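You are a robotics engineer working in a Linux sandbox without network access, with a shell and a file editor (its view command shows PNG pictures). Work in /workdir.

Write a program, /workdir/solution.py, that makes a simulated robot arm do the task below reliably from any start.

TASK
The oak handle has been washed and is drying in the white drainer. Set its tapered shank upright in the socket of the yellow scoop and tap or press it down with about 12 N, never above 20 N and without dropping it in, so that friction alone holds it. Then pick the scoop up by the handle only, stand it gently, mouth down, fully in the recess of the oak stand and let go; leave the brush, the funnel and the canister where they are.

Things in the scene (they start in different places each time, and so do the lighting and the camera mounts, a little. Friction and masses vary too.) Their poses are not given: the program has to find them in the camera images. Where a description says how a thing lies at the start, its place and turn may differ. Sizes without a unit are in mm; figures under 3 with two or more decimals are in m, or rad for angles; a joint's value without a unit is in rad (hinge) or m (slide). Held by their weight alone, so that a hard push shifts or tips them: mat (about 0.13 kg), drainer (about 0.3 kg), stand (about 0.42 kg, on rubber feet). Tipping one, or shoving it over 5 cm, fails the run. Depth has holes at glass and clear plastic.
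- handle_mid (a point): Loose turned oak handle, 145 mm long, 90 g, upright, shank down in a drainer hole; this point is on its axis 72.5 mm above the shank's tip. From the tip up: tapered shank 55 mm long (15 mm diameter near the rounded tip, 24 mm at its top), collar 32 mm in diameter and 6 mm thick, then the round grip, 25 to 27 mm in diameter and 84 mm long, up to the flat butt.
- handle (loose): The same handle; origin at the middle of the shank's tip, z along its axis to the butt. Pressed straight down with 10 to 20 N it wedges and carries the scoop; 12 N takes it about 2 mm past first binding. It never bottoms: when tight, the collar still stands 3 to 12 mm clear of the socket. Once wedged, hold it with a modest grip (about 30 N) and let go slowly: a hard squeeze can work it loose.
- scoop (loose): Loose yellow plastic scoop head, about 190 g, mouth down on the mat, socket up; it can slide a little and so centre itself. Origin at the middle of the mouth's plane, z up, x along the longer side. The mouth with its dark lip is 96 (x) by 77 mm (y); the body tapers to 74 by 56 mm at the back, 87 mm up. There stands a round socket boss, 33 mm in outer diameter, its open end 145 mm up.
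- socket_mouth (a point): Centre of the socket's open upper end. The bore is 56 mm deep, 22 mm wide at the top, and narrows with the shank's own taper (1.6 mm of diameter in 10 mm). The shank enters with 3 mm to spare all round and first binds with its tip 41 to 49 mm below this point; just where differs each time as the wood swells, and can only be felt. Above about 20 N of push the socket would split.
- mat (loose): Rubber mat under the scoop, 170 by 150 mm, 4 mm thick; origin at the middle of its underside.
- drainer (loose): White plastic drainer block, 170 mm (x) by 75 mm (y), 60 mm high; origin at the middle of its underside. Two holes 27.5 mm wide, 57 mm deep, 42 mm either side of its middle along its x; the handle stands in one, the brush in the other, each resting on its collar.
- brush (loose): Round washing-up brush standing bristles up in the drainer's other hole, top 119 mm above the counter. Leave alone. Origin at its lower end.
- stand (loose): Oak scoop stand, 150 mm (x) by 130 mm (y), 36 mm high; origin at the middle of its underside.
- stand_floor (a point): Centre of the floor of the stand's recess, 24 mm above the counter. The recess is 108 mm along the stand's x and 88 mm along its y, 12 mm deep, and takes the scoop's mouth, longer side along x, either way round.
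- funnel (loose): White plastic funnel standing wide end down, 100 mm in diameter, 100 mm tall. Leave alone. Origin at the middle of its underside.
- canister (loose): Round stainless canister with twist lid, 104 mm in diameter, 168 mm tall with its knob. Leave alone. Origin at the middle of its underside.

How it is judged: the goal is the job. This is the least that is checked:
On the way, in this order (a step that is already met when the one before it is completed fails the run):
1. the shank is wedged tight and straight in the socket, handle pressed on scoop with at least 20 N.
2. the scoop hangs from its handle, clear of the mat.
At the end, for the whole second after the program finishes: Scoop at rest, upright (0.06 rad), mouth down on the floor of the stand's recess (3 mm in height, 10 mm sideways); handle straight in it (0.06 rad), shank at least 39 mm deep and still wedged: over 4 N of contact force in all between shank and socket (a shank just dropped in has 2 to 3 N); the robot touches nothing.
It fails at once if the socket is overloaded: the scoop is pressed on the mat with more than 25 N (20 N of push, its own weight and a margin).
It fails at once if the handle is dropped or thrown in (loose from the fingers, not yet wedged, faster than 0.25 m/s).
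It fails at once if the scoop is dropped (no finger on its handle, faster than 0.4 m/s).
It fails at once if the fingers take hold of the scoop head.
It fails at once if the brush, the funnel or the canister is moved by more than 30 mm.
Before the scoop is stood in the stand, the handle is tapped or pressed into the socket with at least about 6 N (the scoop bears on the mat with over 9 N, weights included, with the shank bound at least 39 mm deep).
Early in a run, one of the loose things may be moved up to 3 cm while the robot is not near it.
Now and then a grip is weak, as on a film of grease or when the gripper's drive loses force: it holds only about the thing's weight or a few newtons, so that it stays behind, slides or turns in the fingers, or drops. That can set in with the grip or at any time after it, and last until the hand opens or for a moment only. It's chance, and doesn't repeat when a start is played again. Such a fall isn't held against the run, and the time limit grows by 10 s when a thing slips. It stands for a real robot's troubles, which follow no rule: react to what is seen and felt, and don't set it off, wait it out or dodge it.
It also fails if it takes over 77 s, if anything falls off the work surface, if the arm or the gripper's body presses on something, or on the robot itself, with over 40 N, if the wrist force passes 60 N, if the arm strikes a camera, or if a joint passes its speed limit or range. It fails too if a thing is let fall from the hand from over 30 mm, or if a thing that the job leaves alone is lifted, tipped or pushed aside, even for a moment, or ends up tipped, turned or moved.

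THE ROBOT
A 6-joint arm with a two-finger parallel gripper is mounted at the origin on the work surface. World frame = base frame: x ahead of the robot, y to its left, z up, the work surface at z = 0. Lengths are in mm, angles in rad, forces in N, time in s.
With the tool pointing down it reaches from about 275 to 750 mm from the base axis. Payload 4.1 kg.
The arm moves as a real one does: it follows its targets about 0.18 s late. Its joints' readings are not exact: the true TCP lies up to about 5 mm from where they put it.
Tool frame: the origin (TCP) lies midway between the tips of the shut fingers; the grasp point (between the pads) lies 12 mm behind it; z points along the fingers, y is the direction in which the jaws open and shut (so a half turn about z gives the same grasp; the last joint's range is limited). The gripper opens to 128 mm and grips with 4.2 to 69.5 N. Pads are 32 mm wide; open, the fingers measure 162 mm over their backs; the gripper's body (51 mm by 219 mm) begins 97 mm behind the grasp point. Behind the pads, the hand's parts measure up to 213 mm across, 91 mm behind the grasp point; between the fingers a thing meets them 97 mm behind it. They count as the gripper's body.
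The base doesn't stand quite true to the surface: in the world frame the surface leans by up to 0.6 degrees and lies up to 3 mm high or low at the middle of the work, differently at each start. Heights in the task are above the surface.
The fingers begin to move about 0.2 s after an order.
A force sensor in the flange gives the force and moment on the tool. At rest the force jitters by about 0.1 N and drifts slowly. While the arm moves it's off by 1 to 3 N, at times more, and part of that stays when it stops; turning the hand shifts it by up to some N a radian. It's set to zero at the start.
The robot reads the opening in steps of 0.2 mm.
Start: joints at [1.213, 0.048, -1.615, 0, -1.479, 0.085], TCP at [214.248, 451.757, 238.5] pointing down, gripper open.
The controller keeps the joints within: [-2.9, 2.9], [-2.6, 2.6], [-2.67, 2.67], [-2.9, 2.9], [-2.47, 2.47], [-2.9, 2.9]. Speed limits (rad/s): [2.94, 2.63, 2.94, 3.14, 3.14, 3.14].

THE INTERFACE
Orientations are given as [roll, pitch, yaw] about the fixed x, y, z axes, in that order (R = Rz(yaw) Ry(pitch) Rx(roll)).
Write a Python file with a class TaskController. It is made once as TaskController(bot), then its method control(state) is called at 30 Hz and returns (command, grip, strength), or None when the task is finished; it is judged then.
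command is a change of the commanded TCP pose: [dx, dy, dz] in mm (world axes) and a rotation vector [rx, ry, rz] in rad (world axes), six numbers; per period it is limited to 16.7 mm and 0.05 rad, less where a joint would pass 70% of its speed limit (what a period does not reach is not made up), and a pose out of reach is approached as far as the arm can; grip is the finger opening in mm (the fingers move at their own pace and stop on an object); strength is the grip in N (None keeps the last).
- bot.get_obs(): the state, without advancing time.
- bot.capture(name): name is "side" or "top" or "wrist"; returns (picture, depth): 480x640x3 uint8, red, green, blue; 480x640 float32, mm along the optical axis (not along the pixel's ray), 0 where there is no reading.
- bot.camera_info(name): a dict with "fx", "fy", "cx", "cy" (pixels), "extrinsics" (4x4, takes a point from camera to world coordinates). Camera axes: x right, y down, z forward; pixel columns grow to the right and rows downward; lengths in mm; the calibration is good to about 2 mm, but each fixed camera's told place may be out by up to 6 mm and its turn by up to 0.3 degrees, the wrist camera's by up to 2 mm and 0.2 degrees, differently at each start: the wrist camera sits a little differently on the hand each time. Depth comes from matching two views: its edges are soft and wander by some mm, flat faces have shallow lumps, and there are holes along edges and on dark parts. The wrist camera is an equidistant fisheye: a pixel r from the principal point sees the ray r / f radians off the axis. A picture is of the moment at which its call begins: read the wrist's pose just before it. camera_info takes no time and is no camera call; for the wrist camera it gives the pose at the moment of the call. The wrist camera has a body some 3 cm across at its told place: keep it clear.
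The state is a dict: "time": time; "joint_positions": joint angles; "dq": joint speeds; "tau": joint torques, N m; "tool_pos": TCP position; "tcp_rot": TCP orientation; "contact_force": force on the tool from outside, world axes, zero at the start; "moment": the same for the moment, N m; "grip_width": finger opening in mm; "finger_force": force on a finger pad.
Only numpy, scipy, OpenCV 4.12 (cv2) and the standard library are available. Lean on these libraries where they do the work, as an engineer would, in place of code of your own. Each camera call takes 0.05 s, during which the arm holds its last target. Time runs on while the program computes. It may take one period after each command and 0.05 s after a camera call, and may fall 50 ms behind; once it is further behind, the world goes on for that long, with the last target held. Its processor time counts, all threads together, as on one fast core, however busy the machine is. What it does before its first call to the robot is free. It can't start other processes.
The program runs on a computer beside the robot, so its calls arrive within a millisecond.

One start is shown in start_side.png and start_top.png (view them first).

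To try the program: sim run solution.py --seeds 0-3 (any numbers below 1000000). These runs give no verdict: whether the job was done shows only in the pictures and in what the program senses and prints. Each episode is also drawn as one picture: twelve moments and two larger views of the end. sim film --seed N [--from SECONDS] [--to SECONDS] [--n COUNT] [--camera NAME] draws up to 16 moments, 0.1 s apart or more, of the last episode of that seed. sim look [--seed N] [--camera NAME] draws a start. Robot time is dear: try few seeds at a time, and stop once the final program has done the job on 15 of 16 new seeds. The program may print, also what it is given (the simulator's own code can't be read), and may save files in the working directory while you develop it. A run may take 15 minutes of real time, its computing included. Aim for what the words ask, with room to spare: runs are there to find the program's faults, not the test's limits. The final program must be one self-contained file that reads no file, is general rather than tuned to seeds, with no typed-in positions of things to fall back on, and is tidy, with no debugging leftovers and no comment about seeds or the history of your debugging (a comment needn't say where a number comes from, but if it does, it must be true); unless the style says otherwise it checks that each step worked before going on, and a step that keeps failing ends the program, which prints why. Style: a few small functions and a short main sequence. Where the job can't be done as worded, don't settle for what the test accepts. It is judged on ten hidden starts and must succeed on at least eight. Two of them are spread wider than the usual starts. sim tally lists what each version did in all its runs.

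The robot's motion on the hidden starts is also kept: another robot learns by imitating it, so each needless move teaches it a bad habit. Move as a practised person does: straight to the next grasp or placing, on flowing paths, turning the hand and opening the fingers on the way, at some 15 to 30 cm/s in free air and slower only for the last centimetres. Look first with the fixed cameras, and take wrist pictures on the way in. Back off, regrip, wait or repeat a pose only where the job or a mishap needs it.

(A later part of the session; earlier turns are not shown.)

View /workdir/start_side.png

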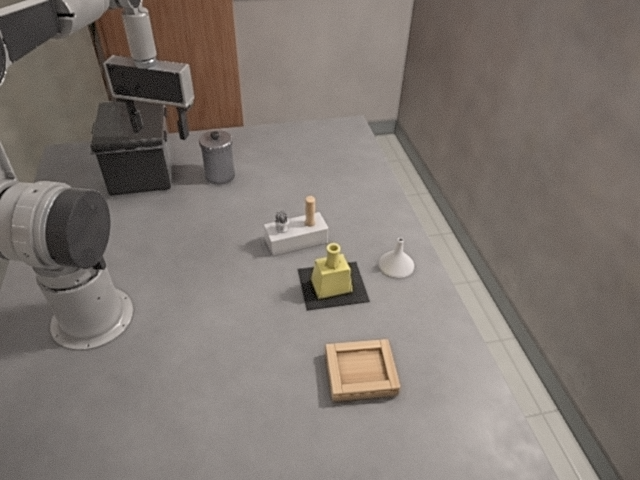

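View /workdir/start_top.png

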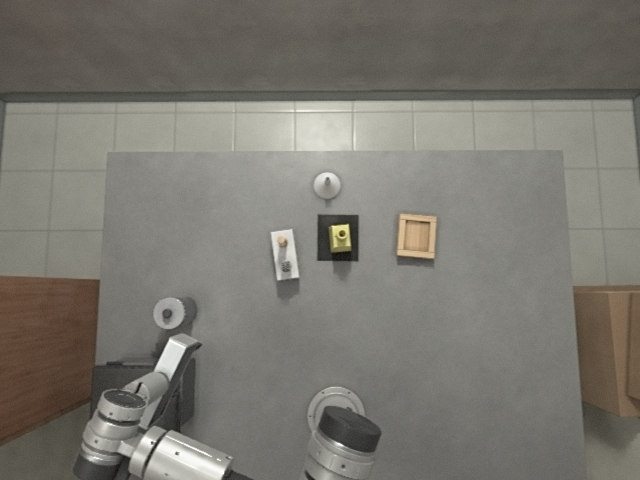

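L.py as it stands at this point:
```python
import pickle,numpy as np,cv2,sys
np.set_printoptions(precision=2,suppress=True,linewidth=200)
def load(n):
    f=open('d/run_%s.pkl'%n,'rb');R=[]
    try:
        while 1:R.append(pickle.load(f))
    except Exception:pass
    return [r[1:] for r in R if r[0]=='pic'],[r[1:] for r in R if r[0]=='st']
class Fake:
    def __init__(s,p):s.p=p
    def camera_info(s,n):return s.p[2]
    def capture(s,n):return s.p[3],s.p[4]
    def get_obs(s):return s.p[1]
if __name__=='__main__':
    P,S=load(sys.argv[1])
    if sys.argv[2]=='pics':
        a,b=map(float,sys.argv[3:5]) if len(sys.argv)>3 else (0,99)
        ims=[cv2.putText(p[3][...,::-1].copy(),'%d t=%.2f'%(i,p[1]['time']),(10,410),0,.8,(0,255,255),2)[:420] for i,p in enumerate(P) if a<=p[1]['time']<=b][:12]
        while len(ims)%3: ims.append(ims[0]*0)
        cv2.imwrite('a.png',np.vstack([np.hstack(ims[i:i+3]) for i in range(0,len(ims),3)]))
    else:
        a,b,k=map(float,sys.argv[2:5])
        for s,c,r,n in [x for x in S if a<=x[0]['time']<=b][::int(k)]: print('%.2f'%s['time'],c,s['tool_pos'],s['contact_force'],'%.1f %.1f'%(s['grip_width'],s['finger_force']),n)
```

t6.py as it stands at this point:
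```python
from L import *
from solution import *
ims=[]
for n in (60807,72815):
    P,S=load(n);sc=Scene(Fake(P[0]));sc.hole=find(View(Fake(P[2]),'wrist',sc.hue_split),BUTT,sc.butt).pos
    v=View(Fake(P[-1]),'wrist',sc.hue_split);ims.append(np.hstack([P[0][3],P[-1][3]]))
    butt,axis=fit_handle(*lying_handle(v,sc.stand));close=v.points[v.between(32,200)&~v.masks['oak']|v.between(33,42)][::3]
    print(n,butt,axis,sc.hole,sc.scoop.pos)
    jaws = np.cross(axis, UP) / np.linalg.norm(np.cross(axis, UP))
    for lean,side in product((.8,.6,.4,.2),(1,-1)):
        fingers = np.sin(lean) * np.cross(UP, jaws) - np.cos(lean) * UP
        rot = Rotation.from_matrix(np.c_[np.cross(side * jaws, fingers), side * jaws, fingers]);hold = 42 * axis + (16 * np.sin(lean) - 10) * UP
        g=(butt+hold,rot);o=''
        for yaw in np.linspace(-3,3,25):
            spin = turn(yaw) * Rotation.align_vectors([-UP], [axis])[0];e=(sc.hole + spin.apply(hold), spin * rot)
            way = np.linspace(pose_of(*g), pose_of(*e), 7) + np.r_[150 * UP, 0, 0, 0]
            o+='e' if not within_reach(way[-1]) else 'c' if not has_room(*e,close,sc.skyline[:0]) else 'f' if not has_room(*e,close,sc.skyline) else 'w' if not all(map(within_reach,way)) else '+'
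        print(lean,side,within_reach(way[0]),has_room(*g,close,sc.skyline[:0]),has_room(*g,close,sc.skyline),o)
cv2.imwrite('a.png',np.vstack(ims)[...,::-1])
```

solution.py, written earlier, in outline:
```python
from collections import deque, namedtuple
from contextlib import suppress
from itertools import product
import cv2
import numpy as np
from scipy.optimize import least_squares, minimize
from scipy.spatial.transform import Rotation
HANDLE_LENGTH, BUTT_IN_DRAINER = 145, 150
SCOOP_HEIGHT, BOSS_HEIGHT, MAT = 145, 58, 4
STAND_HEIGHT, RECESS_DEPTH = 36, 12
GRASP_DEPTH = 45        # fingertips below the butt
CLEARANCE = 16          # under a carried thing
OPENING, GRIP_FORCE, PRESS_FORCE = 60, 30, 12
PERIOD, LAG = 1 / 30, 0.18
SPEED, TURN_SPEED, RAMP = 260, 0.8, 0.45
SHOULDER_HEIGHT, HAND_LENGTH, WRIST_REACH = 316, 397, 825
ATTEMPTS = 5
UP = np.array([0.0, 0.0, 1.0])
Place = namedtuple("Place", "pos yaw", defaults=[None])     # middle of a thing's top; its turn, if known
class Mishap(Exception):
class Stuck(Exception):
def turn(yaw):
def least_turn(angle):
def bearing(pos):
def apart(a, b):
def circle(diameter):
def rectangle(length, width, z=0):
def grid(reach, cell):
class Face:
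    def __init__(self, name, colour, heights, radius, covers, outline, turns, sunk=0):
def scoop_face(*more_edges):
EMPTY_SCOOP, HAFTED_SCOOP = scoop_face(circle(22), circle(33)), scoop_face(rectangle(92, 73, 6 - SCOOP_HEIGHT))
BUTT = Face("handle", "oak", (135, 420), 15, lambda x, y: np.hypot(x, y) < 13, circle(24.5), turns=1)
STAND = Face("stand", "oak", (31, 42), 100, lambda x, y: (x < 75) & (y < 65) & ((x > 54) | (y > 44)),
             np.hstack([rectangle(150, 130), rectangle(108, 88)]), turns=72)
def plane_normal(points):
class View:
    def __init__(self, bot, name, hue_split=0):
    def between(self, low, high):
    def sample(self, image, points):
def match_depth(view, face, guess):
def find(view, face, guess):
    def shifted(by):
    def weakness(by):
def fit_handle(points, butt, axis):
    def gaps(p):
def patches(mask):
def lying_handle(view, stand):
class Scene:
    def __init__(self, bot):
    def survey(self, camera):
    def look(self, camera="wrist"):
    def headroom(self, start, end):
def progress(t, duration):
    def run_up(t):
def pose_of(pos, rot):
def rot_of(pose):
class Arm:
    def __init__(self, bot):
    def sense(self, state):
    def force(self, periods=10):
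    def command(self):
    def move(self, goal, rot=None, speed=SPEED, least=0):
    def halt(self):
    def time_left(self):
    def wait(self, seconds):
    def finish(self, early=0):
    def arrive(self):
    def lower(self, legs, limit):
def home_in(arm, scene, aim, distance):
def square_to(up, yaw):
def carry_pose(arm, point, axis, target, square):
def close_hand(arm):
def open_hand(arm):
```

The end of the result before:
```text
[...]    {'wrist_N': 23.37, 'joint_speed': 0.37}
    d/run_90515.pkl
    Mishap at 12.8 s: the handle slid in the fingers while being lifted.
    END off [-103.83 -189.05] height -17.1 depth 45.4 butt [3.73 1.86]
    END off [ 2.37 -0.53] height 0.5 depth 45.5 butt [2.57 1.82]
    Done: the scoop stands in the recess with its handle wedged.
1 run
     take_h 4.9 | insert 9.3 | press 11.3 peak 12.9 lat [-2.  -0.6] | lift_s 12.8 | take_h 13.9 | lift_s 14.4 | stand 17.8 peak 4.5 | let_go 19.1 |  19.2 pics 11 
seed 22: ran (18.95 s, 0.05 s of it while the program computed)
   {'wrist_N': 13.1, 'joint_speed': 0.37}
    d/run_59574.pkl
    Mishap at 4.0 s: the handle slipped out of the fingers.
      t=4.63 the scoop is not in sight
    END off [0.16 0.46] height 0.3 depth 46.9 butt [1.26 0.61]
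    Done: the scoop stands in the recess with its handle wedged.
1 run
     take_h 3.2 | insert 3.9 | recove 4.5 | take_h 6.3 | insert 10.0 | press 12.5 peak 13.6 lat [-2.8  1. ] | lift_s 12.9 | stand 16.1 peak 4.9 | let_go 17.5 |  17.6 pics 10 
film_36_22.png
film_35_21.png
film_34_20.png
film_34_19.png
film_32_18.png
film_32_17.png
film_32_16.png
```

```bash
cd /workdir; python3 L.py 52544 pics 4 16.5; python3 L.py 52544 9.6 13.5 3; echo; python3 L.py 52544 3.9 5 1 | cut -c1-6,50-; echo; python3 L.py 90515 11.2 13 2; python3 t6.py | tail -9; echo; python3 L.py 93791 2.8 11.5 10
python3 -c "
import pickle
f=open('d/run_52544.pkl','rb')
while 1:
    r=pickle.load(f)
    if r[0]=='fit':
        print(round(r[1],2),r[2],r[3].round(1),round(r[4],2))
        if r[1]>14:break"
```

View /workdir/a.png

View /workdir/pics/film_32_16.png

```text
9.62 [645.13 -25.98 201.34] [645.66 -25.39 203.24] [-0.1   2.59  9.25] 25.4 30.1 attempt/press_home
9.72 [645.13 -25.98 201.25] [645.71 -25.38 203.15] [-0.58  3.05 10.89] 25.4 30.1 attempt/press_home/wait
9.82 [645.13 -25.98 201.28] [645.57 -25.39 202.62] [-0.16  1.77  5.44] 25.4 30.1 attempt/lift_scoop/wait
9.92 [645.13 -25.98 202.78] [645.46 -25.38 202.33] [0.29 1.97 6.5 ] 25.4 30.1 attempt/lift_scoop/wait
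10.02 [645.13 -25.98 208.17] [645.46 -25.39 202.34] [0.07 2.19 6.15] 25.4 30.1 attempt/lift_scoop/wait
10.12 [645.13 -25.98 217.78] [644.98 -25.4  203.39] [1.29 1.73 2.26] 25.4 30.1 attempt/lift_scoop/wait
10.22 [645.13 -25.98 229.53] [643.88 -25.54 207.71] [-0.1  -1.58 -3.52] 25.4 30.0 attempt/lift_scoop/wait
10.37 [645.07 -26.33 243.43] [645.28 -25.49 222.96] [ 0.88 -1.27 -2.26] 25.4 30.0 attempt/stand_scoop/home_in
10.47 [644.29 -30.76 247.46] [645.85 -25.51 234.57] [ 0.79 -1.04 -2.74] 25.4 30.0 attempt/stand_scoop/home_in
10.57 [642.15 -42.87 248.17] [646.52 -26.48 244.17] [ 0.94  0.09 -2.09] 25.4 30.0 attempt/stand_scoop/home_in
10.67 [638.6  -62.93 248.17] [645.74 -31.71 248.36] [ 0.23  0.67 -2.22] 25.4 30.0 attempt/stand_scoop/home_in
10.77 [634.2  -87.88 248.17] [642.67 -44.3  248.56] [ 1.91  1.08 -3.48] 25.4 30.0 attempt/stand_scoop/home_in
10.87 [ 629.67 -113.48  248.17] [638.07 -64.42 248.  ] [ 1.86  0.65 -3.63] 25.4 30.0 attempt/stand_scoop/home_in
10.97 [ 624.75 -141.36  248.17] [633.12 -88.84 248.18] [-0.16 -2.99 -2.99] 25.4 30.0 attempt/stand_scoop/home_in/wait
11.12 [ 619.33 -173.92  248.31] [ 626.71 -123.98  248.66] [-0.34 -1.76 -2.65] 25.4 30.0 attempt/stand_scoop/home_in/wait
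11.22 [ 615.68 -202.89  248.89] [ 622.92 -145.87  248.9 ] [ 1.06  0.4  -1.49] 25.4 30.0 attempt/stand_scoop/home_in/wait
11.32 [ 613.51 -230.71  249.98] [ 618.28 -174.36  249.65] [ 2.21 -0.31 -0.93] 25.4 30.0 attempt/stand_scoop/arrive/finish/wait
11.47 [ 612.26 -257.07  251.72] [ 614.   -213.24  250.86] [ 2.16 -1.85 -0.49] 25.4 30.0 attempt/stand_scoop/arrive/finish/wait
11.57 [ 612.   -267.23  253.16] [ 611.85 -234.7   251.7 ] [ 1.   -1.3  -0.01] 25.4 30.0 attempt/stand_scoop/arrive/finish/wait
11.67 [ 611.94 -270.18  253.74] [ 611.32 -255.62  253.02] [ 1.5  -2.68 -1.35] 25.4 30.0 attempt/stand_scoop/arrive/finish/wait
11.77 [ 611.94 -270.24  253.75] [ 611.58 -267.05  253.33] [ 1.41 -2.46 -2.08] 25.4 30.0 attempt/stand_scoop/arrive/finish/wait
11.87 [ 611.94 -270.24  253.08] [ 611.7  -269.31  252.98] [ 0.92 -1.07 -0.93] 25.4 30.0 attempt/stand_scoop/lower
11.97 [ 611.94 -270.24  248.42] [ 611.57 -268.94  253.47] [ 1.16 -1.23 -0.93] 25.4 30.0 attempt/stand_scoop/lower
12.07 [ 611.94 -270.24  243.42] [ 611.85 -268.92  253.39] [ 0.34 -0.31 -0.19] 25.4 30.0 attempt/stand_scoop/lower
12.17 [ 611.94 -270.24  239.08] [ 612.35 -269.09  249.92] [ 1.04 -1.33 -0.46] 25.4 30.0 attempt/stand_scoop/lower
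12.27 [ 611.94 -270.24  242.3 ] [ 611.95 -268.81  245.06] [ 0.5   1.06 22.67] 25.4 30.3 attempt/stand_scoop/finish/wait
12.37 [ 611.94 -270.24  247.42] [ 612.09 -268.67  243.21] [ 1.26  1.83 11.45] 25.6 30.6 attempt/stand_scoop/finish/wait
12.47 [ 611.94 -270.24  252.94] [ 611.87 -268.32  244.07] [1.24 0.57 1.4 ] 25.4 30.2 attempt/stand_scoop/finish/wait
12.57 [ 611.94 -270.24  253.75] [ 611.49 -268.22  247.95] [ 1.24 -1.38 -1.87] 25.4 29.8 attempt/stand_scoop/finish/wait
12.67 [ 611.94 -270.24  254.45] [ 612.82 -268.91  253.  ] [ 0.81 -1.53 -1.25] 25.4 29.8 attempt/lift_scoop/wait
12.77 [ 611.94 -270.24  258.33] [ 613.22 -269.26  254.93] [ 0.44 -1.29 -1.23] 25.4 29.8 attempt/lift_scoop/wait
12.87 [ 611.94 -270.24  265.88] [ 611.98 -269.19  255.37] [ 1.36 -1.5  -2.03] 25.4 29.8 attempt/lift_scoop/wait
12.97 [ 611.94 -270.24  274.65] [ 611.08 -269.09  258.86] [ 1.29 -0.79 -2.14] 25.4 29.8 attempt/lift_scoop/wait
13.17 [ 611.71 -269.84  283.55] [ 613.21 -270.14  275.46] [ 2.4  -1.   -1.38] 25.4 29.8 attempt/stand_scoop/home_in/wait
13.27 [ 611.29 -269.12  283.75] [ 612.97 -270.07  280.04] [ 0.54 -1.55 -1.31] 25.4 29.8 attempt/stand_scoop/home_in/wait
13.37 [ 611.24 -269.03  283.75] [ 612.1  -269.75  282.82] [ 1.02 -1.47 -1.29] 25.4 29.8 attempt/stand_scoop/home_in/wait

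3.92 [] [ 0.94 -1.17 -3.54] 25.4 30.0 attempt/insert_shank/finish/wait
3.95 [] [ 0.33  0.02 -2.95] 25.4 30.0 attempt/insert_shank/finish/wait
3.98 [] [-0.4   0.26 -2.22] 25.4 30.0 attempt/insert_shank/finish/wait
4.02 [] [ 0.29  0.29 -0.75] 25.4 30.0 attempt/insert_shank/home_in
4.05 [] [ 0.49 -0.66 -3.08] 25.4 30.0 attempt/insert_shank/home_in
4.08 [] [ 1.03 -2.28 -1.65] 25.4 30.0 attempt/insert_shank/home_in
4.12 [] [ 1.44 -0.9  -2.41] 25.4 30.0 attempt/insert_shank/home_in
4.15 [] [ 1.05 -0.1  -0.92] 25.4 30.0 attempt/insert_shank/home_in
4.18 [] [ 1.03  0.3  -1.06] 25.4 30.0 attempt/insert_shank/home_in
4.22 [] [ 1.02  0.48 -0.71] 25.4 30.0 attempt/insert_shank/home_in
4.25 [] [0.53 0.29 0.22] 25.4 30.0 attempt/insert_shank/home_in
4.28 [] [-0.31  0.15 -1.24] 25.4 30.0 attempt/insert_shank/home_in
4.32 [] [ 0.42 -0.12  0.89] 25.4 30.0 attempt/insert_shank/home_in
4.35 [] [0.6  0.42 0.55] 25.4 30.0 attempt/insert_shank/home_in
4.38 [] [0.37 0.75 0.21] 25.4 30.0 attempt/insert_shank/home_in
4.42 [] [1.09 1.14 0.77] 25.4 30.0 attempt/insert_shank/home_in
4.45 [] [0.52 1.86 1.08] 25.4 30.0 attempt/insert_shank/home_in
4.48 [] [ 1.46  2.32 -0.75] 25.8 5.5 attempt/insert_shank/home_in
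4.52 [] [ 0.74  0.4  -0.55] 26.0 1.4 attempt/insert_shank/home_in
4.55 [] [0.36 1.13 0.11] 25.4 30.0 attempt/insert_shank/home_in
4.58 [] [-0.15  1.05  0.51] 25.4 30.0 attempt/insert_shank/home_in
4.62 [] [ 2.04  0.78 -0.93] 25.4 30.0 attempt/insert_shank/home_in
4.65 [] [ 1.3  -0.81 -1.44] 25.4 30.0 attempt/insert_shank/home_in
4.68 [] [ 0.9  -1.56 -1.54] 25.4 30.0 attempt/insert_shank/home_in
4.72 [] [ 0.5  -1.76 -0.16] 25.4 30.0 attempt/insert_shank/home_in
4.75 [] [ 0.5  -0.89 -0.36] 25.4 30.0 attempt/insert_shank/home_in
4.78 [] [ 1.42 -0.98 -1.83] 25.4 30.0 attempt/insert_shank/home_in
4.82 [] [ 0.29 -1.21 -1.92] 25.4 30.0 attempt/insert_shank/home_in
4.85 [] [-0.33 -0.51 -2.17] 25.4 30.0 attempt/insert_shank/home_in
4.88 [] [ 0.2  -1.6  -1.89] 25.4 30.0 attempt/insert_shank/home_in
4.92 [] [ 0.14 -1.44 -0.66] 25.4 30.0 attempt/insert_shank/home_in
4.95 [] [ 0.04 -1.74 -2.25] 25.4 30.0 attempt/insert_shank/home_in
4.98 [] [ 1.16 -2.27 -1.99] 25.4 30.0 attempt/insert_shank/home_in/wait

11.22 [483.03  65.5  210.26] [483.48  65.89 212.03] [-1.39 -2.37 10.81] 25.4 30.0 attempt/press_home
11.28 [483.03  65.5  210.26] [483.54  65.89 212.03] [-1.54 -2.66 10.99] 25.4 30.0 attempt/press_home/wait
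11.35 [483.03  65.5  210.28] [483.61  65.91 212.03] [-1.43 -2.17 10.81] 25.4 30.0 attempt/lift_scoop/wait
11.42 [483.03  65.5  210.94] [483.62  65.9  212.  ] [-1.77 -2.07 12.07] 25.4 30.0 attempt/lift_scoop/wait
11.48 [483.03  65.5  213.09] [483.57  65.88 211.81] [-1.52 -2.18  7.28] 25.4 30.0 attempt/lift_scoop/wait
11.55 [483.03  65.5  217.19] [483.53  65.88 211.77] [-1.38 -2.32  7.93] 25.4 30.0 attempt/lift_scoop/wait
11.62 [483.03  65.5  223.2 ] [483.24  65.83 211.97] [ 0.58 -0.96 -0.45] 27.1 0.0 attempt/lift_scoop/wait
11.68 [483.03  65.5  230.58] [482.47  65.63 213.41] [ 0.32 -1.54 -0.48] 28.5 0.0 attempt/lift_scoop/wait
11.75 [483.03  65.5  238.38] [481.96  65.5  217.13] [ 0.54 -1.23 -1.33] 28.9 0.0 attempt/lift_scoop/wait
11.87 [483.03  65.5  236.38] [483.01  65.77 229.14] [-0.24 -2.05 -0.23] 28.2 0.0 attempt/lift_scoop/lower
11.93 [483.03  65.5  233.72] [484.73  66.13 236.  ] [ 0.19 -1.96 -1.57] 25.3 30.0 attempt/lift_scoop/lower
12.00 [483.03  65.5  231.05] [485.99  66.45 239.16] [ 0.78 -1.75 -1.07] 25.3 30.0 attempt/lift_scoop/lower
12.07 [483.03  65.5  228.38] [485.24  66.27 238.3 ] [ 0.77 -1.43 -1.22] 25.3 30.0 attempt/lift_scoop/lower
12.13 [483.03  65.5  225.72] [483.85  65.95 235.23] [ 0.51 -2.22 -2.22] 25.3 30.0 attempt/lift_scoop/lower
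12.20 [483.03  65.5  231.58] [482.85  65.75 231.79] [-0.82  1.1  16.95] 25.3 30.0 attempt/lift_scoop/open_hand
12.27 [483.03  65.5  231.58] [482.86  65.78 229.51] [-1.12 -1.49 -0.05] 25.4 23.0 attempt/lift_scoop/open_hand
12.33 [483.03  65.5  231.58] [482.37  65.77 228.6 ] [-0.12 -1.47 -1.79] 25.6 13.0 attempt/lift_scoop/open_hand
12.40 [483.03  65.5  231.58] [482.06  65.68 229.18] [ 0.72 -1.24 -1.18] 25.6 12.6 attempt/lift_scoop/open_hand
12.47 [483.03  65.5  231.58] [482.45  65.79 230.44] [ 0.93 -1.44 -2.2 ] 25.4 30.0 attempt/lift_scoop/open_hand
12.53 [483.03  65.5  231.58] [483.09  65.93 231.45] [ 0.77 -1.81 -2.13] 25.6 15.8 attempt/lift_scoop/open_hand
12.60 [483.03  65.5  231.58] [483.38  66.01 231.96] [ 1.03 -1.83  0.43] 26.2 0.1 attempt/lift_scoop/open_hand/wait
12.67 [483.03  65.5  231.58] [483.35  65.97 232.06] [ 0.23 -1.47  0.24] 27.1 0.0 attempt/lift_scoop/open_hand/wait
12.73 [483.03  65.5  231.58] [483.3   65.98 232.08] [ 0.63 -1.55  0.41] 27.8 0.0 attempt/lift_scoop/open_hand/wait
12.80 [483.02  65.5  231.54] [483.27  65.98 232.05] [ 0.69 -1.36  0.11] 28.7 0.0 attempt/take_handle/finish/wait
12.97 [482.96  65.46 230.58] [483.2   65.97 232.07] [ 0.54 -1.93 -0.05] 54.4 0.0 attempt/take_handle/finish/wait
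72815 [321.02 263.79  14.72] [ 0.6  -0.8   0.04] [456.17 345.39 150.47] [ 450.04 -100.04  149.  ]
0.8 1 False True False ffeeeeeeewwwwwweeeeeeewcc
0.8 -1 False True False ffeeeeeewwwwweeeeeeeeeeee
0.6 1 True True False ceeeeeee+++++cceeeeeeeecc
0.6 -1 True True False feeeeeee++++eeeeeeeeeeeee
0.4 1 True True False eeeeeeee+++++cceeeeeeeecc
0.4 -1 True True False eeeeeeee++++eeeeeeeeeeeee
0.2 1 True True False eeeeeeeefcf+fceeeeeeeeecc
0.2 -1 True True False eeeeeeeefcf+eeeeeeeeeeeee

2.82 [517.95 318.15 104.41] [517.89 318.7  105.07] [ 8.54 -2.1   0.45] 60.0 0.0 attempt/take_handle/close_hand
3.15 [517.95 318.15 104.46] [518.45 318.61 105.16] [ 7.86 -1.77  4.39] 25.4 30.0 attempt/insert_shank/finish/wait
3.48 [517.95 318.15 141.91] [516.16 316.75 108.95] [ 8.67 -2.16 -2.21] 25.4 30.0 attempt/insert_shank/finish/wait
3.82 [517.95 318.15 227.3 ] [518.28 318.02 177.22] [ 8.48 -4.61 -0.35] 25.4 30.0 attempt/insert_shank/finish/wait
4.15 [525.04 289.06 265.35] [521.13 315.67 253.77] [ 8.18 -2.93 -0.12] 25.4 30.0 attempt/insert_shank/home_in
4.48 [545.15 206.59 265.41] [532.08 254.83 263.95] [ 8.02 -0.53  0.15] 25.4 30.0 attempt/insert_shank/home_in
4.82 [565.68 122.38 265.41] [552.26 170.84 265.07] [ 9.29 -2.32 -0.91] 25.6 11.1 attempt/insert_shank/home_in
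5.20 [588.9   29.23 265.6 ] [574.38  77.5  265.14] [ 7.03 -2.65 -0.13] 25.6 11.1 attempt/insert_shank/home_in/wait
5.58 [609.57 -29.95 267.99] [601.13 -13.2  266.77] [ 7.49 -2.56 -0.59] 25.6 11.1 attempt/insert_shank/arrive/finish/wait
5.92 [609.4  -30.3  262.57] [608.67 -29.46 267.29] [ 7.57 -2.73 -1.49] 25.6 11.1 attempt/insert_shank/lower
6.25 [609.4  -30.3  251.77] [608.72 -29.46 256.39] [ 8.16 -2.11  0.23] 25.6 11.1 attempt/insert_shank/lower
6.58 [609.4 -30.3 248.1] [609.72 -30.18 250.76] [ 8.03 -4.02 -0.92] 25.6 11.1 attempt/insert_shank/lower
6.92 [609.4 -30.3 239.9] [609.44 -30.31 246.64] [ 8.09 -2.8  -0.91] 25.6 11.1 attempt/insert_shank/lower
7.25 [609.4 -30.3 219.9] [609.13 -30.26 231.31] [ 8.13 -2.69 -0.96] 25.6 11.1 attempt/insert_shank/lower
7.58 [609.4  -30.3  214.03] [608.67 -30.23 215.23] [ 7.79 -3.09 -1.57] 25.6 11.1 attempt/press_home
7.92 [609.4 -30.3 211.7] [609.66 -30.22 213.47] [ 8.01 -2.61 -0.4 ] 25.6 11.1 attempt/press_home
8.25 [609.4  -30.3  209.37] [609.44 -30.22 210.78] [ 8.1  -2.74 -0.51] 25.6 11.1 attempt/press_home
8.58 [609.4  -30.3  207.03] [609.43 -30.19 208.43] [ 7.52 -3.01 -0.7 ] 25.6 11.1 attempt/press_home
8.92 [609.4 -30.3 204.7] [609.44 -30.2  206.1 ] [ 7.35 -2.66 -0.44] 25.6 11.1 attempt/press_home
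9.25 [609.4  -30.3  202.37] [609.45 -30.19 203.8 ] [ 7.84 -2.16  0.2 ] 25.6 11.1 attempt/press_home
9.58 [609.4  -30.3  200.27] [609.51 -30.2  201.58] [ 8.38 -1.89  1.93] 25.6 11.1 attempt/press_home
9.92 [609.4  -30.3  198.23] [609.46 -30.18 199.49] [ 8.35 -2.04  1.95] 25.6 11.1 attempt/press_home
10.25 [609.4  -30.3  196.11] [609.45 -30.26 197.41] [ 7.86 -1.96  1.31] 25.6 11.1 attempt/press_home
10.58 [609.4  -30.3  194.86] [609.4  -30.26 195.25] [ 8.22 -2.12  1.29] 25.6 11.1 attempt/press_home/open_hand
10.92 [609.4  -30.3  194.86] [609.39 -30.33 194.84] [ 7.72 -2.45  0.08] 26.9 0.1 attempt/press_home/open_hand/wait
11.37 [610.26 -30.65 199.89] [609.4  -30.53 194.81] [ 7.57 -2.58  0.22] 59.5 0.0 attempt/take_handle/finish/wait
1.5 handle [586.3 285.  152. ] -0.02
1.85 handle [584.4 285.2 151.8] 0.02
5.03 scoop [644.5 -26.1 150.4] 0.3
5.03 handle [613.4 136.6 311.5] 0.0
5.38 scoop [644.1 -25.5 150.1] 0.28
5.38 handle [630.1  51.4 311.9] 0.01
10.3 handle [644.  -25.8 253.4] 0.05
11.02 stand [ 611.2 -267.2   36. ] 0.02
11.02 handle [633.2 -89.2 291.4] 0.01
11.02 scoop [632.2 -87.9 193.2] 0.2
11.37 stand [ 611.2 -269.    35.7] 0.02
11.37 handle [ 618.  -174.3  292.8] 0.06
11.37 scoop [ 617.8 -173.6  192.6] 0.11
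13.08 handle [ 610.  -269.4  307.2] 0.01
13.13 stand [ 612.3 -265.7   35.8] 0.02
13.13 handle [ 610.4 -269.8  311.9] 0.0
13.45 stand [ 612.  -265.6   35.8] 0.02
13.45 handle [ 611.8 -270.   326.7] -0.02
13.45 scoop [ 606.3 -250.6  182.3] -0.65
13.8 stand [ 612.1 -265.6   35.7] 0.02
13.8 handle [ 611.2 -269.2  327.9] -0.05
13.8 scoop [ 612.1 -255.9  182.5] -0.57
14.15 stand [ 612.  -265.6   35.7] 0.03
```

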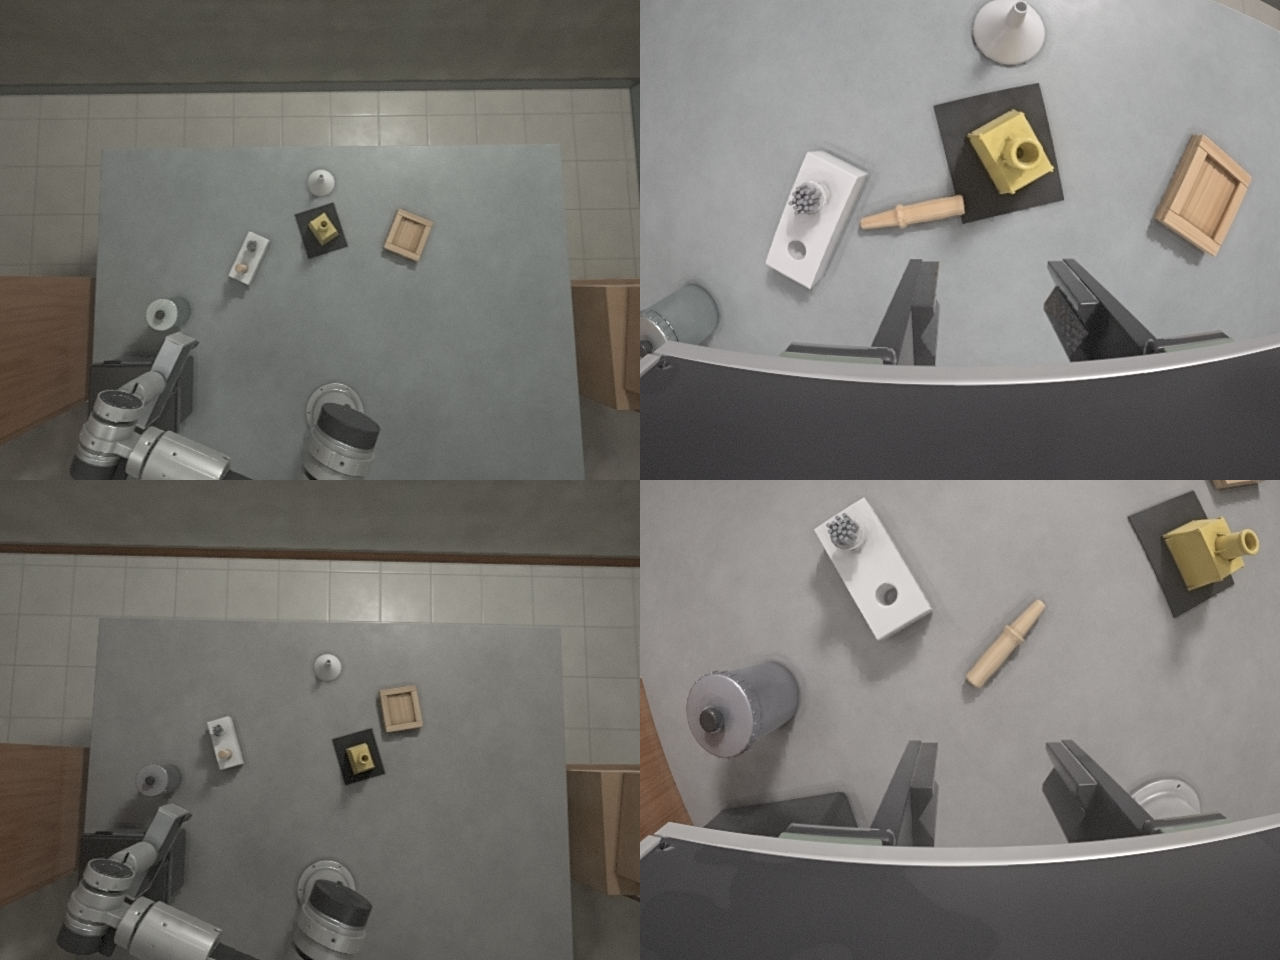

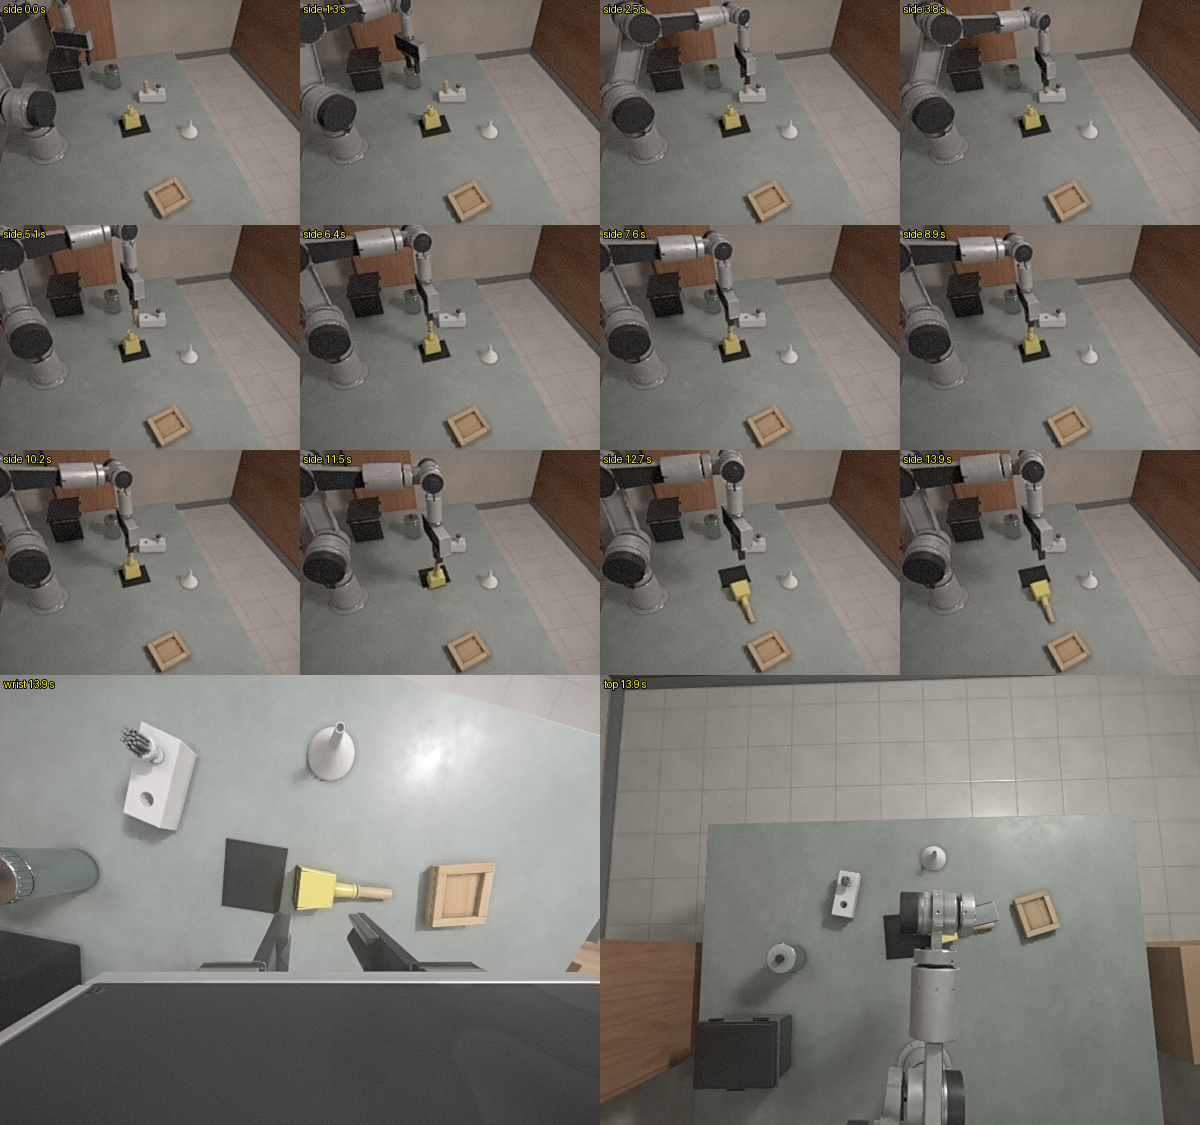

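```bash
cd /workdir; cat > t7.py <<'E'
from L import *
import glob,os,sys
from solution import *
for f in sorted(glob.glob('d/run_*'),key=os.path.getmtime)[-int(sys.argv[1]):]:
    P,S=load(f[6:-4]); pr=[x for x in S if 'press' in x[3]]
    if not pr: continue
    sc=Scene(Fake(P[0]));t0=pr[-1][0]['time'];o=[]
    for p in P:
        if p[1]['time']>=t0 and p[0]=='wrist':
            v=View(Fake(p),'wrist',sc.hue_split);t=Place(p[1]['tool_pos'])
            try:o.append('%.1f:%.1f'%(p[1]['time']-t0,145-(find(v,BUTT,t).pos-find(v,HAFTED_SCOOP,t).pos)[2]))
            except Mishap:pass
    print(f,*o[:6])
E
python3 t7.py 40; python3 L.py 52544 8.4 10.3 1; python3 L.py 52544 pics 4 14.2; sim film --seed 19 --from 10.6 --to 12.4 --n 12
```

View /workdir/a.png

```text
d/run_49025.pkl 0.0:49.1 0.1:48.9 1.6:48.8 2.2:48.9 4.3:49.0 6.0:49.1
d/run_63613.pkl 0.0:50.0 0.1:50.0 1.8:50.1 2.4:49.9 4.7:49.9 6.4:49.8
d/run_74387.pkl 0.0:50.3 0.1:50.2 1.5:50.2 2.0:50.3 4.0:50.3 5.7:50.3
d/run_66943.pkl 0.0:45.9 0.1:45.9 1.2:45.9 1.8:45.9 3.9:45.9 5.6:45.8
d/run_46420.pkl 0.0:48.1 0.1:48.2 1.6:48.1 3.7:48.2 5.9:48.2 7.6:48.1
d/run_68536.pkl 0.4:48.5 0.9:48.6 1.3:48.5 5.1:48.3
d/run_51007.pkl 0.4:47.0 2.4:46.9 2.7:47.0 6.2:47.0
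d/run_57240.pkl 0.4:48.1 1.2:48.3 1.5:48.2 5.3:48.3
d/run_77416.pkl 0.4:47.2 1.2:47.4 1.6:47.4 5.1:47.2
d/run_81393.pkl 0.5:46.8 1.6:46.9 1.9:46.8 5.8:46.8
d/run_64461.pkl 0.5:49.6 1.9:49.6 2.2:49.6 5.6:49.8
d/run_52357.pkl 0.5:51.2 1.0:51.3 1.4:51.2 5.1:51.2
d/run_60316.pkl 0.5:50.6 1.1:50.6 1.4:50.6 4.9:50.7
d/run_51123.pkl 0.5:51.2
d/run_67895.pkl 0.5:50.0 2.6:49.8 2.9:49.5 5.0:49.5 5.8:49.5 6.2:49.5
d/run_47940.pkl 0.5:50.3 5.0:49.9 6.0:50.1 6.4:50.0 9.8:49.5
d/run_93791.pkl 0.5:51.8 1.2:52.1 1.6:52.0 1.9:51.9 5.6:51.9
d/run_52544.pkl 0.5:46.8 1.2:46.7 1.5:44.8 3.2:20.2 3.6:0.5 4.0:-0.5
d/run_90515.pkl 0.5:45.8 1.5:45.4 3.1:45.4 3.8:45.5 4.1:45.5 7.9:45.5
d/run_59574.pkl 0.5:47.7 1.4:47.8 1.7:47.6 5.1:46.9
8.42 [645.13 -25.98 207.55] [645.32 -25.43 209.66] [ 0.46 -0.76 -0.93] 25.4 30.0 attempt/press_home
8.45 [645.13 -25.98 207.32] [645.35 -25.44 209.42] [ 0.81 -0.6  -0.76] 25.4 30.0 attempt/press_home
8.48 [645.13 -25.98 207.08] [645.33 -25.44 209.2 ] [ 0.87 -0.43 -0.78] 25.4 30.0 attempt/press_home
8.52 [645.13 -25.98 206.85] [645.35 -25.42 208.99] [ 1.05 -0.67 -1.6 ] 25.4 30.0 attempt/press_home
8.55 [645.13 -25.98 206.62] [645.33 -25.45 208.73] [ 1.1  -0.62 -0.87] 25.4 30.0 attempt/press_home
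8.58 [645.13 -25.98 206.38] [645.35 -25.42 208.52] [ 0.9  -0.89 -1.04] 25.4 30.0 attempt/press_home
8.62 [645.13 -25.98 206.15] [645.35 -25.44 208.26] [ 0.41 -0.75 -1.25] 25.4 30.0 attempt/press_home
8.65 [645.13 -25.98 205.92] [645.32 -25.44 208.03] [ 0.67  0.06 -0.79] 25.4 30.0 attempt/press_home
8.68 [645.13 -25.98 205.68] [645.34 -25.43 207.81] [ 0.67 -0.74 -0.69] 25.4 30.0 attempt/press_home
8.72 [645.13 -25.98 205.45] [645.35 -25.46 207.58] [ 0.42 -0.17 -0.64] 25.4 30.0 attempt/press_home
8.75 [645.13 -25.98 205.22] [645.34 -25.44 207.35] [ 0.54 -0.68 -0.97] 25.4 30.0 attempt/press_home
8.78 [645.13 -25.98 204.98] [645.32 -25.42 207.09] [ 1.18  0.09 -0.69] 25.4 30.0 attempt/press_home
8.82 [645.13 -25.98 204.75] [645.35 -25.44 206.88] [ 0.78  0.24 -0.53] 25.4 30.0 attempt/press_home
8.85 [645.13 -25.98 204.52] [645.36 -25.43 206.69] [ 0.89  0.34 -0.6 ] 25.4 30.0 attempt/press_home
8.88 [645.13 -25.98 204.28] [645.38 -25.42 206.51] [0.56 0.34 0.11] 25.4 30.0 attempt/press_home
8.92 [645.13 -25.98 204.05] [645.4  -25.43 206.27] [0.6  0.76 0.04] 25.4 30.0 attempt/press_home
8.95 [645.13 -25.98 203.82] [645.39 -25.41 206.06] [0.57 0.72 0.35] 25.4 30.0 attempt/press_home
8.98 [645.13 -25.98 203.58] [645.43 -25.42 205.84] [0.25 0.69 0.76] 25.4 30.0 attempt/press_home
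9.02 [645.13 -25.98 203.35] [645.42 -25.39 205.66] [0.38 0.5  1.32] 25.4 30.0 attempt/press_home
9.05 [645.13 -25.98 203.14] [645.42 -25.39 205.44] [0.31 1.08 1.42] 25.4 30.0 attempt/press_home
9.08 [645.13 -25.98 202.94] [645.44 -25.41 205.23] [0.31 1.13 1.96] 25.4 30.0 attempt/press_home
9.12 [645.13 -25.98 202.76] [645.42 -25.41 205.03] [-0.05  1.07  2.57] 25.4 30.0 attempt/press_home
9.15 [645.13 -25.98 202.62] [645.45 -25.41 204.85] [-0.05  0.96  3.3 ] 25.4 30.0 attempt/press_home
9.18 [645.13 -25.98 202.49] [645.49 -25.4  204.64] [0.05 1.48 3.56] 25.4 30.1 attempt/press_home
9.22 [645.13 -25.98 202.38] [645.51 -25.41 204.49] [-0.16  1.88  4.77] 25.4 30.1 attempt/press_home
9.25 [645.13 -25.98 202.28] [645.49 -25.4  204.3 ] [-0.35  1.86  5.54] 25.4 30.1 attempt/press_home
9.28 [645.13 -25.98 202.18] [645.48 -25.4  204.11] [-0.6   1.5   4.33] 25.4 30.1 attempt/press_home
9.32 [645.13 -25.98 202.08] [645.5  -25.39 203.95] [-0.33  1.85  5.65] 25.4 30.1 attempt/press_home
9.35 [645.13 -25.98 201.98] [645.49 -25.39 203.79] [-0.09  1.22  4.34] 25.4 30.1 attempt/press_home
9.38 [645.13 -25.98 201.89] [645.49 -25.38 203.68] [0.18 1.56 5.25] 25.4 30.1 attempt/press_home
9.42 [645.13 -25.98 201.8 ] [645.51 -25.37 203.59] [0.29 2.33 8.11] 25.4 30.1 attempt/press_home
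9.45 [645.13 -25.98 201.71] [645.49 -25.39 203.47] [0.4  1.38 3.63] 25.4 30.1 attempt/press_home
9.48 [645.13 -25.98 201.62] [645.54 -25.39 203.35] [0.18 1.8  5.28] 25.4 30.1 attempt/press_home
9.52 [645.13 -25.98 201.53] [645.51 -25.37 203.23] [-0.22  2.16  8.32] 25.4 30.1 attempt/press_home
9.55 [645.13 -25.98 201.46] [645.52 -25.41 203.19] [-0.02  2.48  9.21] 25.4 30.1 attempt/press_home
9.58 [645.13 -25.98 201.4 ] [645.58 -25.4  203.19] [-0.22  2.31  8.8 ] 25.4 30.1 attempt/press_home
9.62 [645.13 -25.98 201.34] [645.66 -25.39 203.24] [-0.1   2.59  9.25] 25.4 30.1 attempt/press_home
9.65 [645.13 -25.98 201.29] [645.68 -25.4  203.21] [-0.3   2.87 10.04] 25.4 30.1 attempt/press_home
9.68 [645.13 -25.98 201.25] [645.68 -25.36 203.16] [-0.74  2.77 10.5 ] 25.4 30.1 attempt/press_home
9.72 [645.13 -25.98 201.25] [645.71 -25.38 203.15] [-0.58  3.05 10.89] 25.4 30.1 attempt/press_home/wait
9.75 [645.13 -25.98 201.25] [645.69 -25.42 203.  ] [-0.87  1.12  4.28] 25.4 30.1 attempt/press_home/wait
9.78 [645.13 -25.98 201.25] [645.67 -25.37 202.87] [0.   1.71 4.76] 25.4 30.1 attempt/press_home/wait
9.82 [645.13 -25.98 201.28] [645.57 -25.39 202.62] [-0.16  1.77  5.44] 25.4 30.1 attempt/lift_scoop/wait
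9.85 [645.13 -25.98 201.46] [645.51 -25.38 202.48] [0.16 2.19 6.34] 25.4 30.1 attempt/lift_scoop/wait
9.88 [645.13 -25.98 201.92] [645.47 -25.39 202.36] [0.26 1.87 5.6 ] 25.4 30.1 attempt/lift_scoop/wait
9.92 [645.13 -25.98 202.78] [645.46 -25.38 202.33] [0.29 1.97 6.5 ] 25.4 30.1 attempt/lift_scoop/wait
9.95 [645.13 -25.98 204.08] [645.42 -25.39 202.29] [0.45 1.69 6.44] 25.4 30.1 attempt/lift_scoop/wait
9.98 [645.13 -25.98 205.87] [645.44 -25.41 202.32] [0.75 1.82 6.2 ] 25.4 30.1 attempt/lift_scoop/wait
10.02 [645.13 -25.98 208.17] [645.46 -25.39 202.34] [0.07 2.19 6.15] 25.4 30.1 attempt/lift_scoop/wait
10.05 [645.13 -25.98 210.96] [645.43 -25.4  202.44] [0.83 1.41 4.94] 25.4 30.1 attempt/lift_scoop/wait
10.08 [645.13 -25.98 214.18] [645.23 -25.4  202.79] [0.93 1.6  3.39] 25.4 30.1 attempt/lift_scoop/wait
10.12 [645.13 -25.98 217.78] [644.98 -25.4  203.39] [1.29 1.73 2.26] 25.4 30.1 attempt/lift_scoop/wait
10.15 [645.13 -25.98 221.62] [644.63 -25.47 204.33] [ 0.77 -0.71 -3.96] 25.4 30.0 attempt/lift_scoop/wait
10.18 [645.13 -25.98 225.59] [644.19 -25.5  205.73] [ 0.2  -1.79 -3.37] 25.4 30.0 attempt/lift_scoop/wait
10.22 [645.13 -25.98 229.53] [643.88 -25.54 207.71] [-0.1  -1.58 -3.52] 25.4 30.0 attempt/lift_scoop/wait
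10.25 [645.13 -25.98 238.29] [643.75 -25.52 210.22] [-1.25 -1.24 -4.54] 25.4 30.0 attempt/lift_scoop/finish/wait
picture: /workdir/pics/part_0_19.png
```

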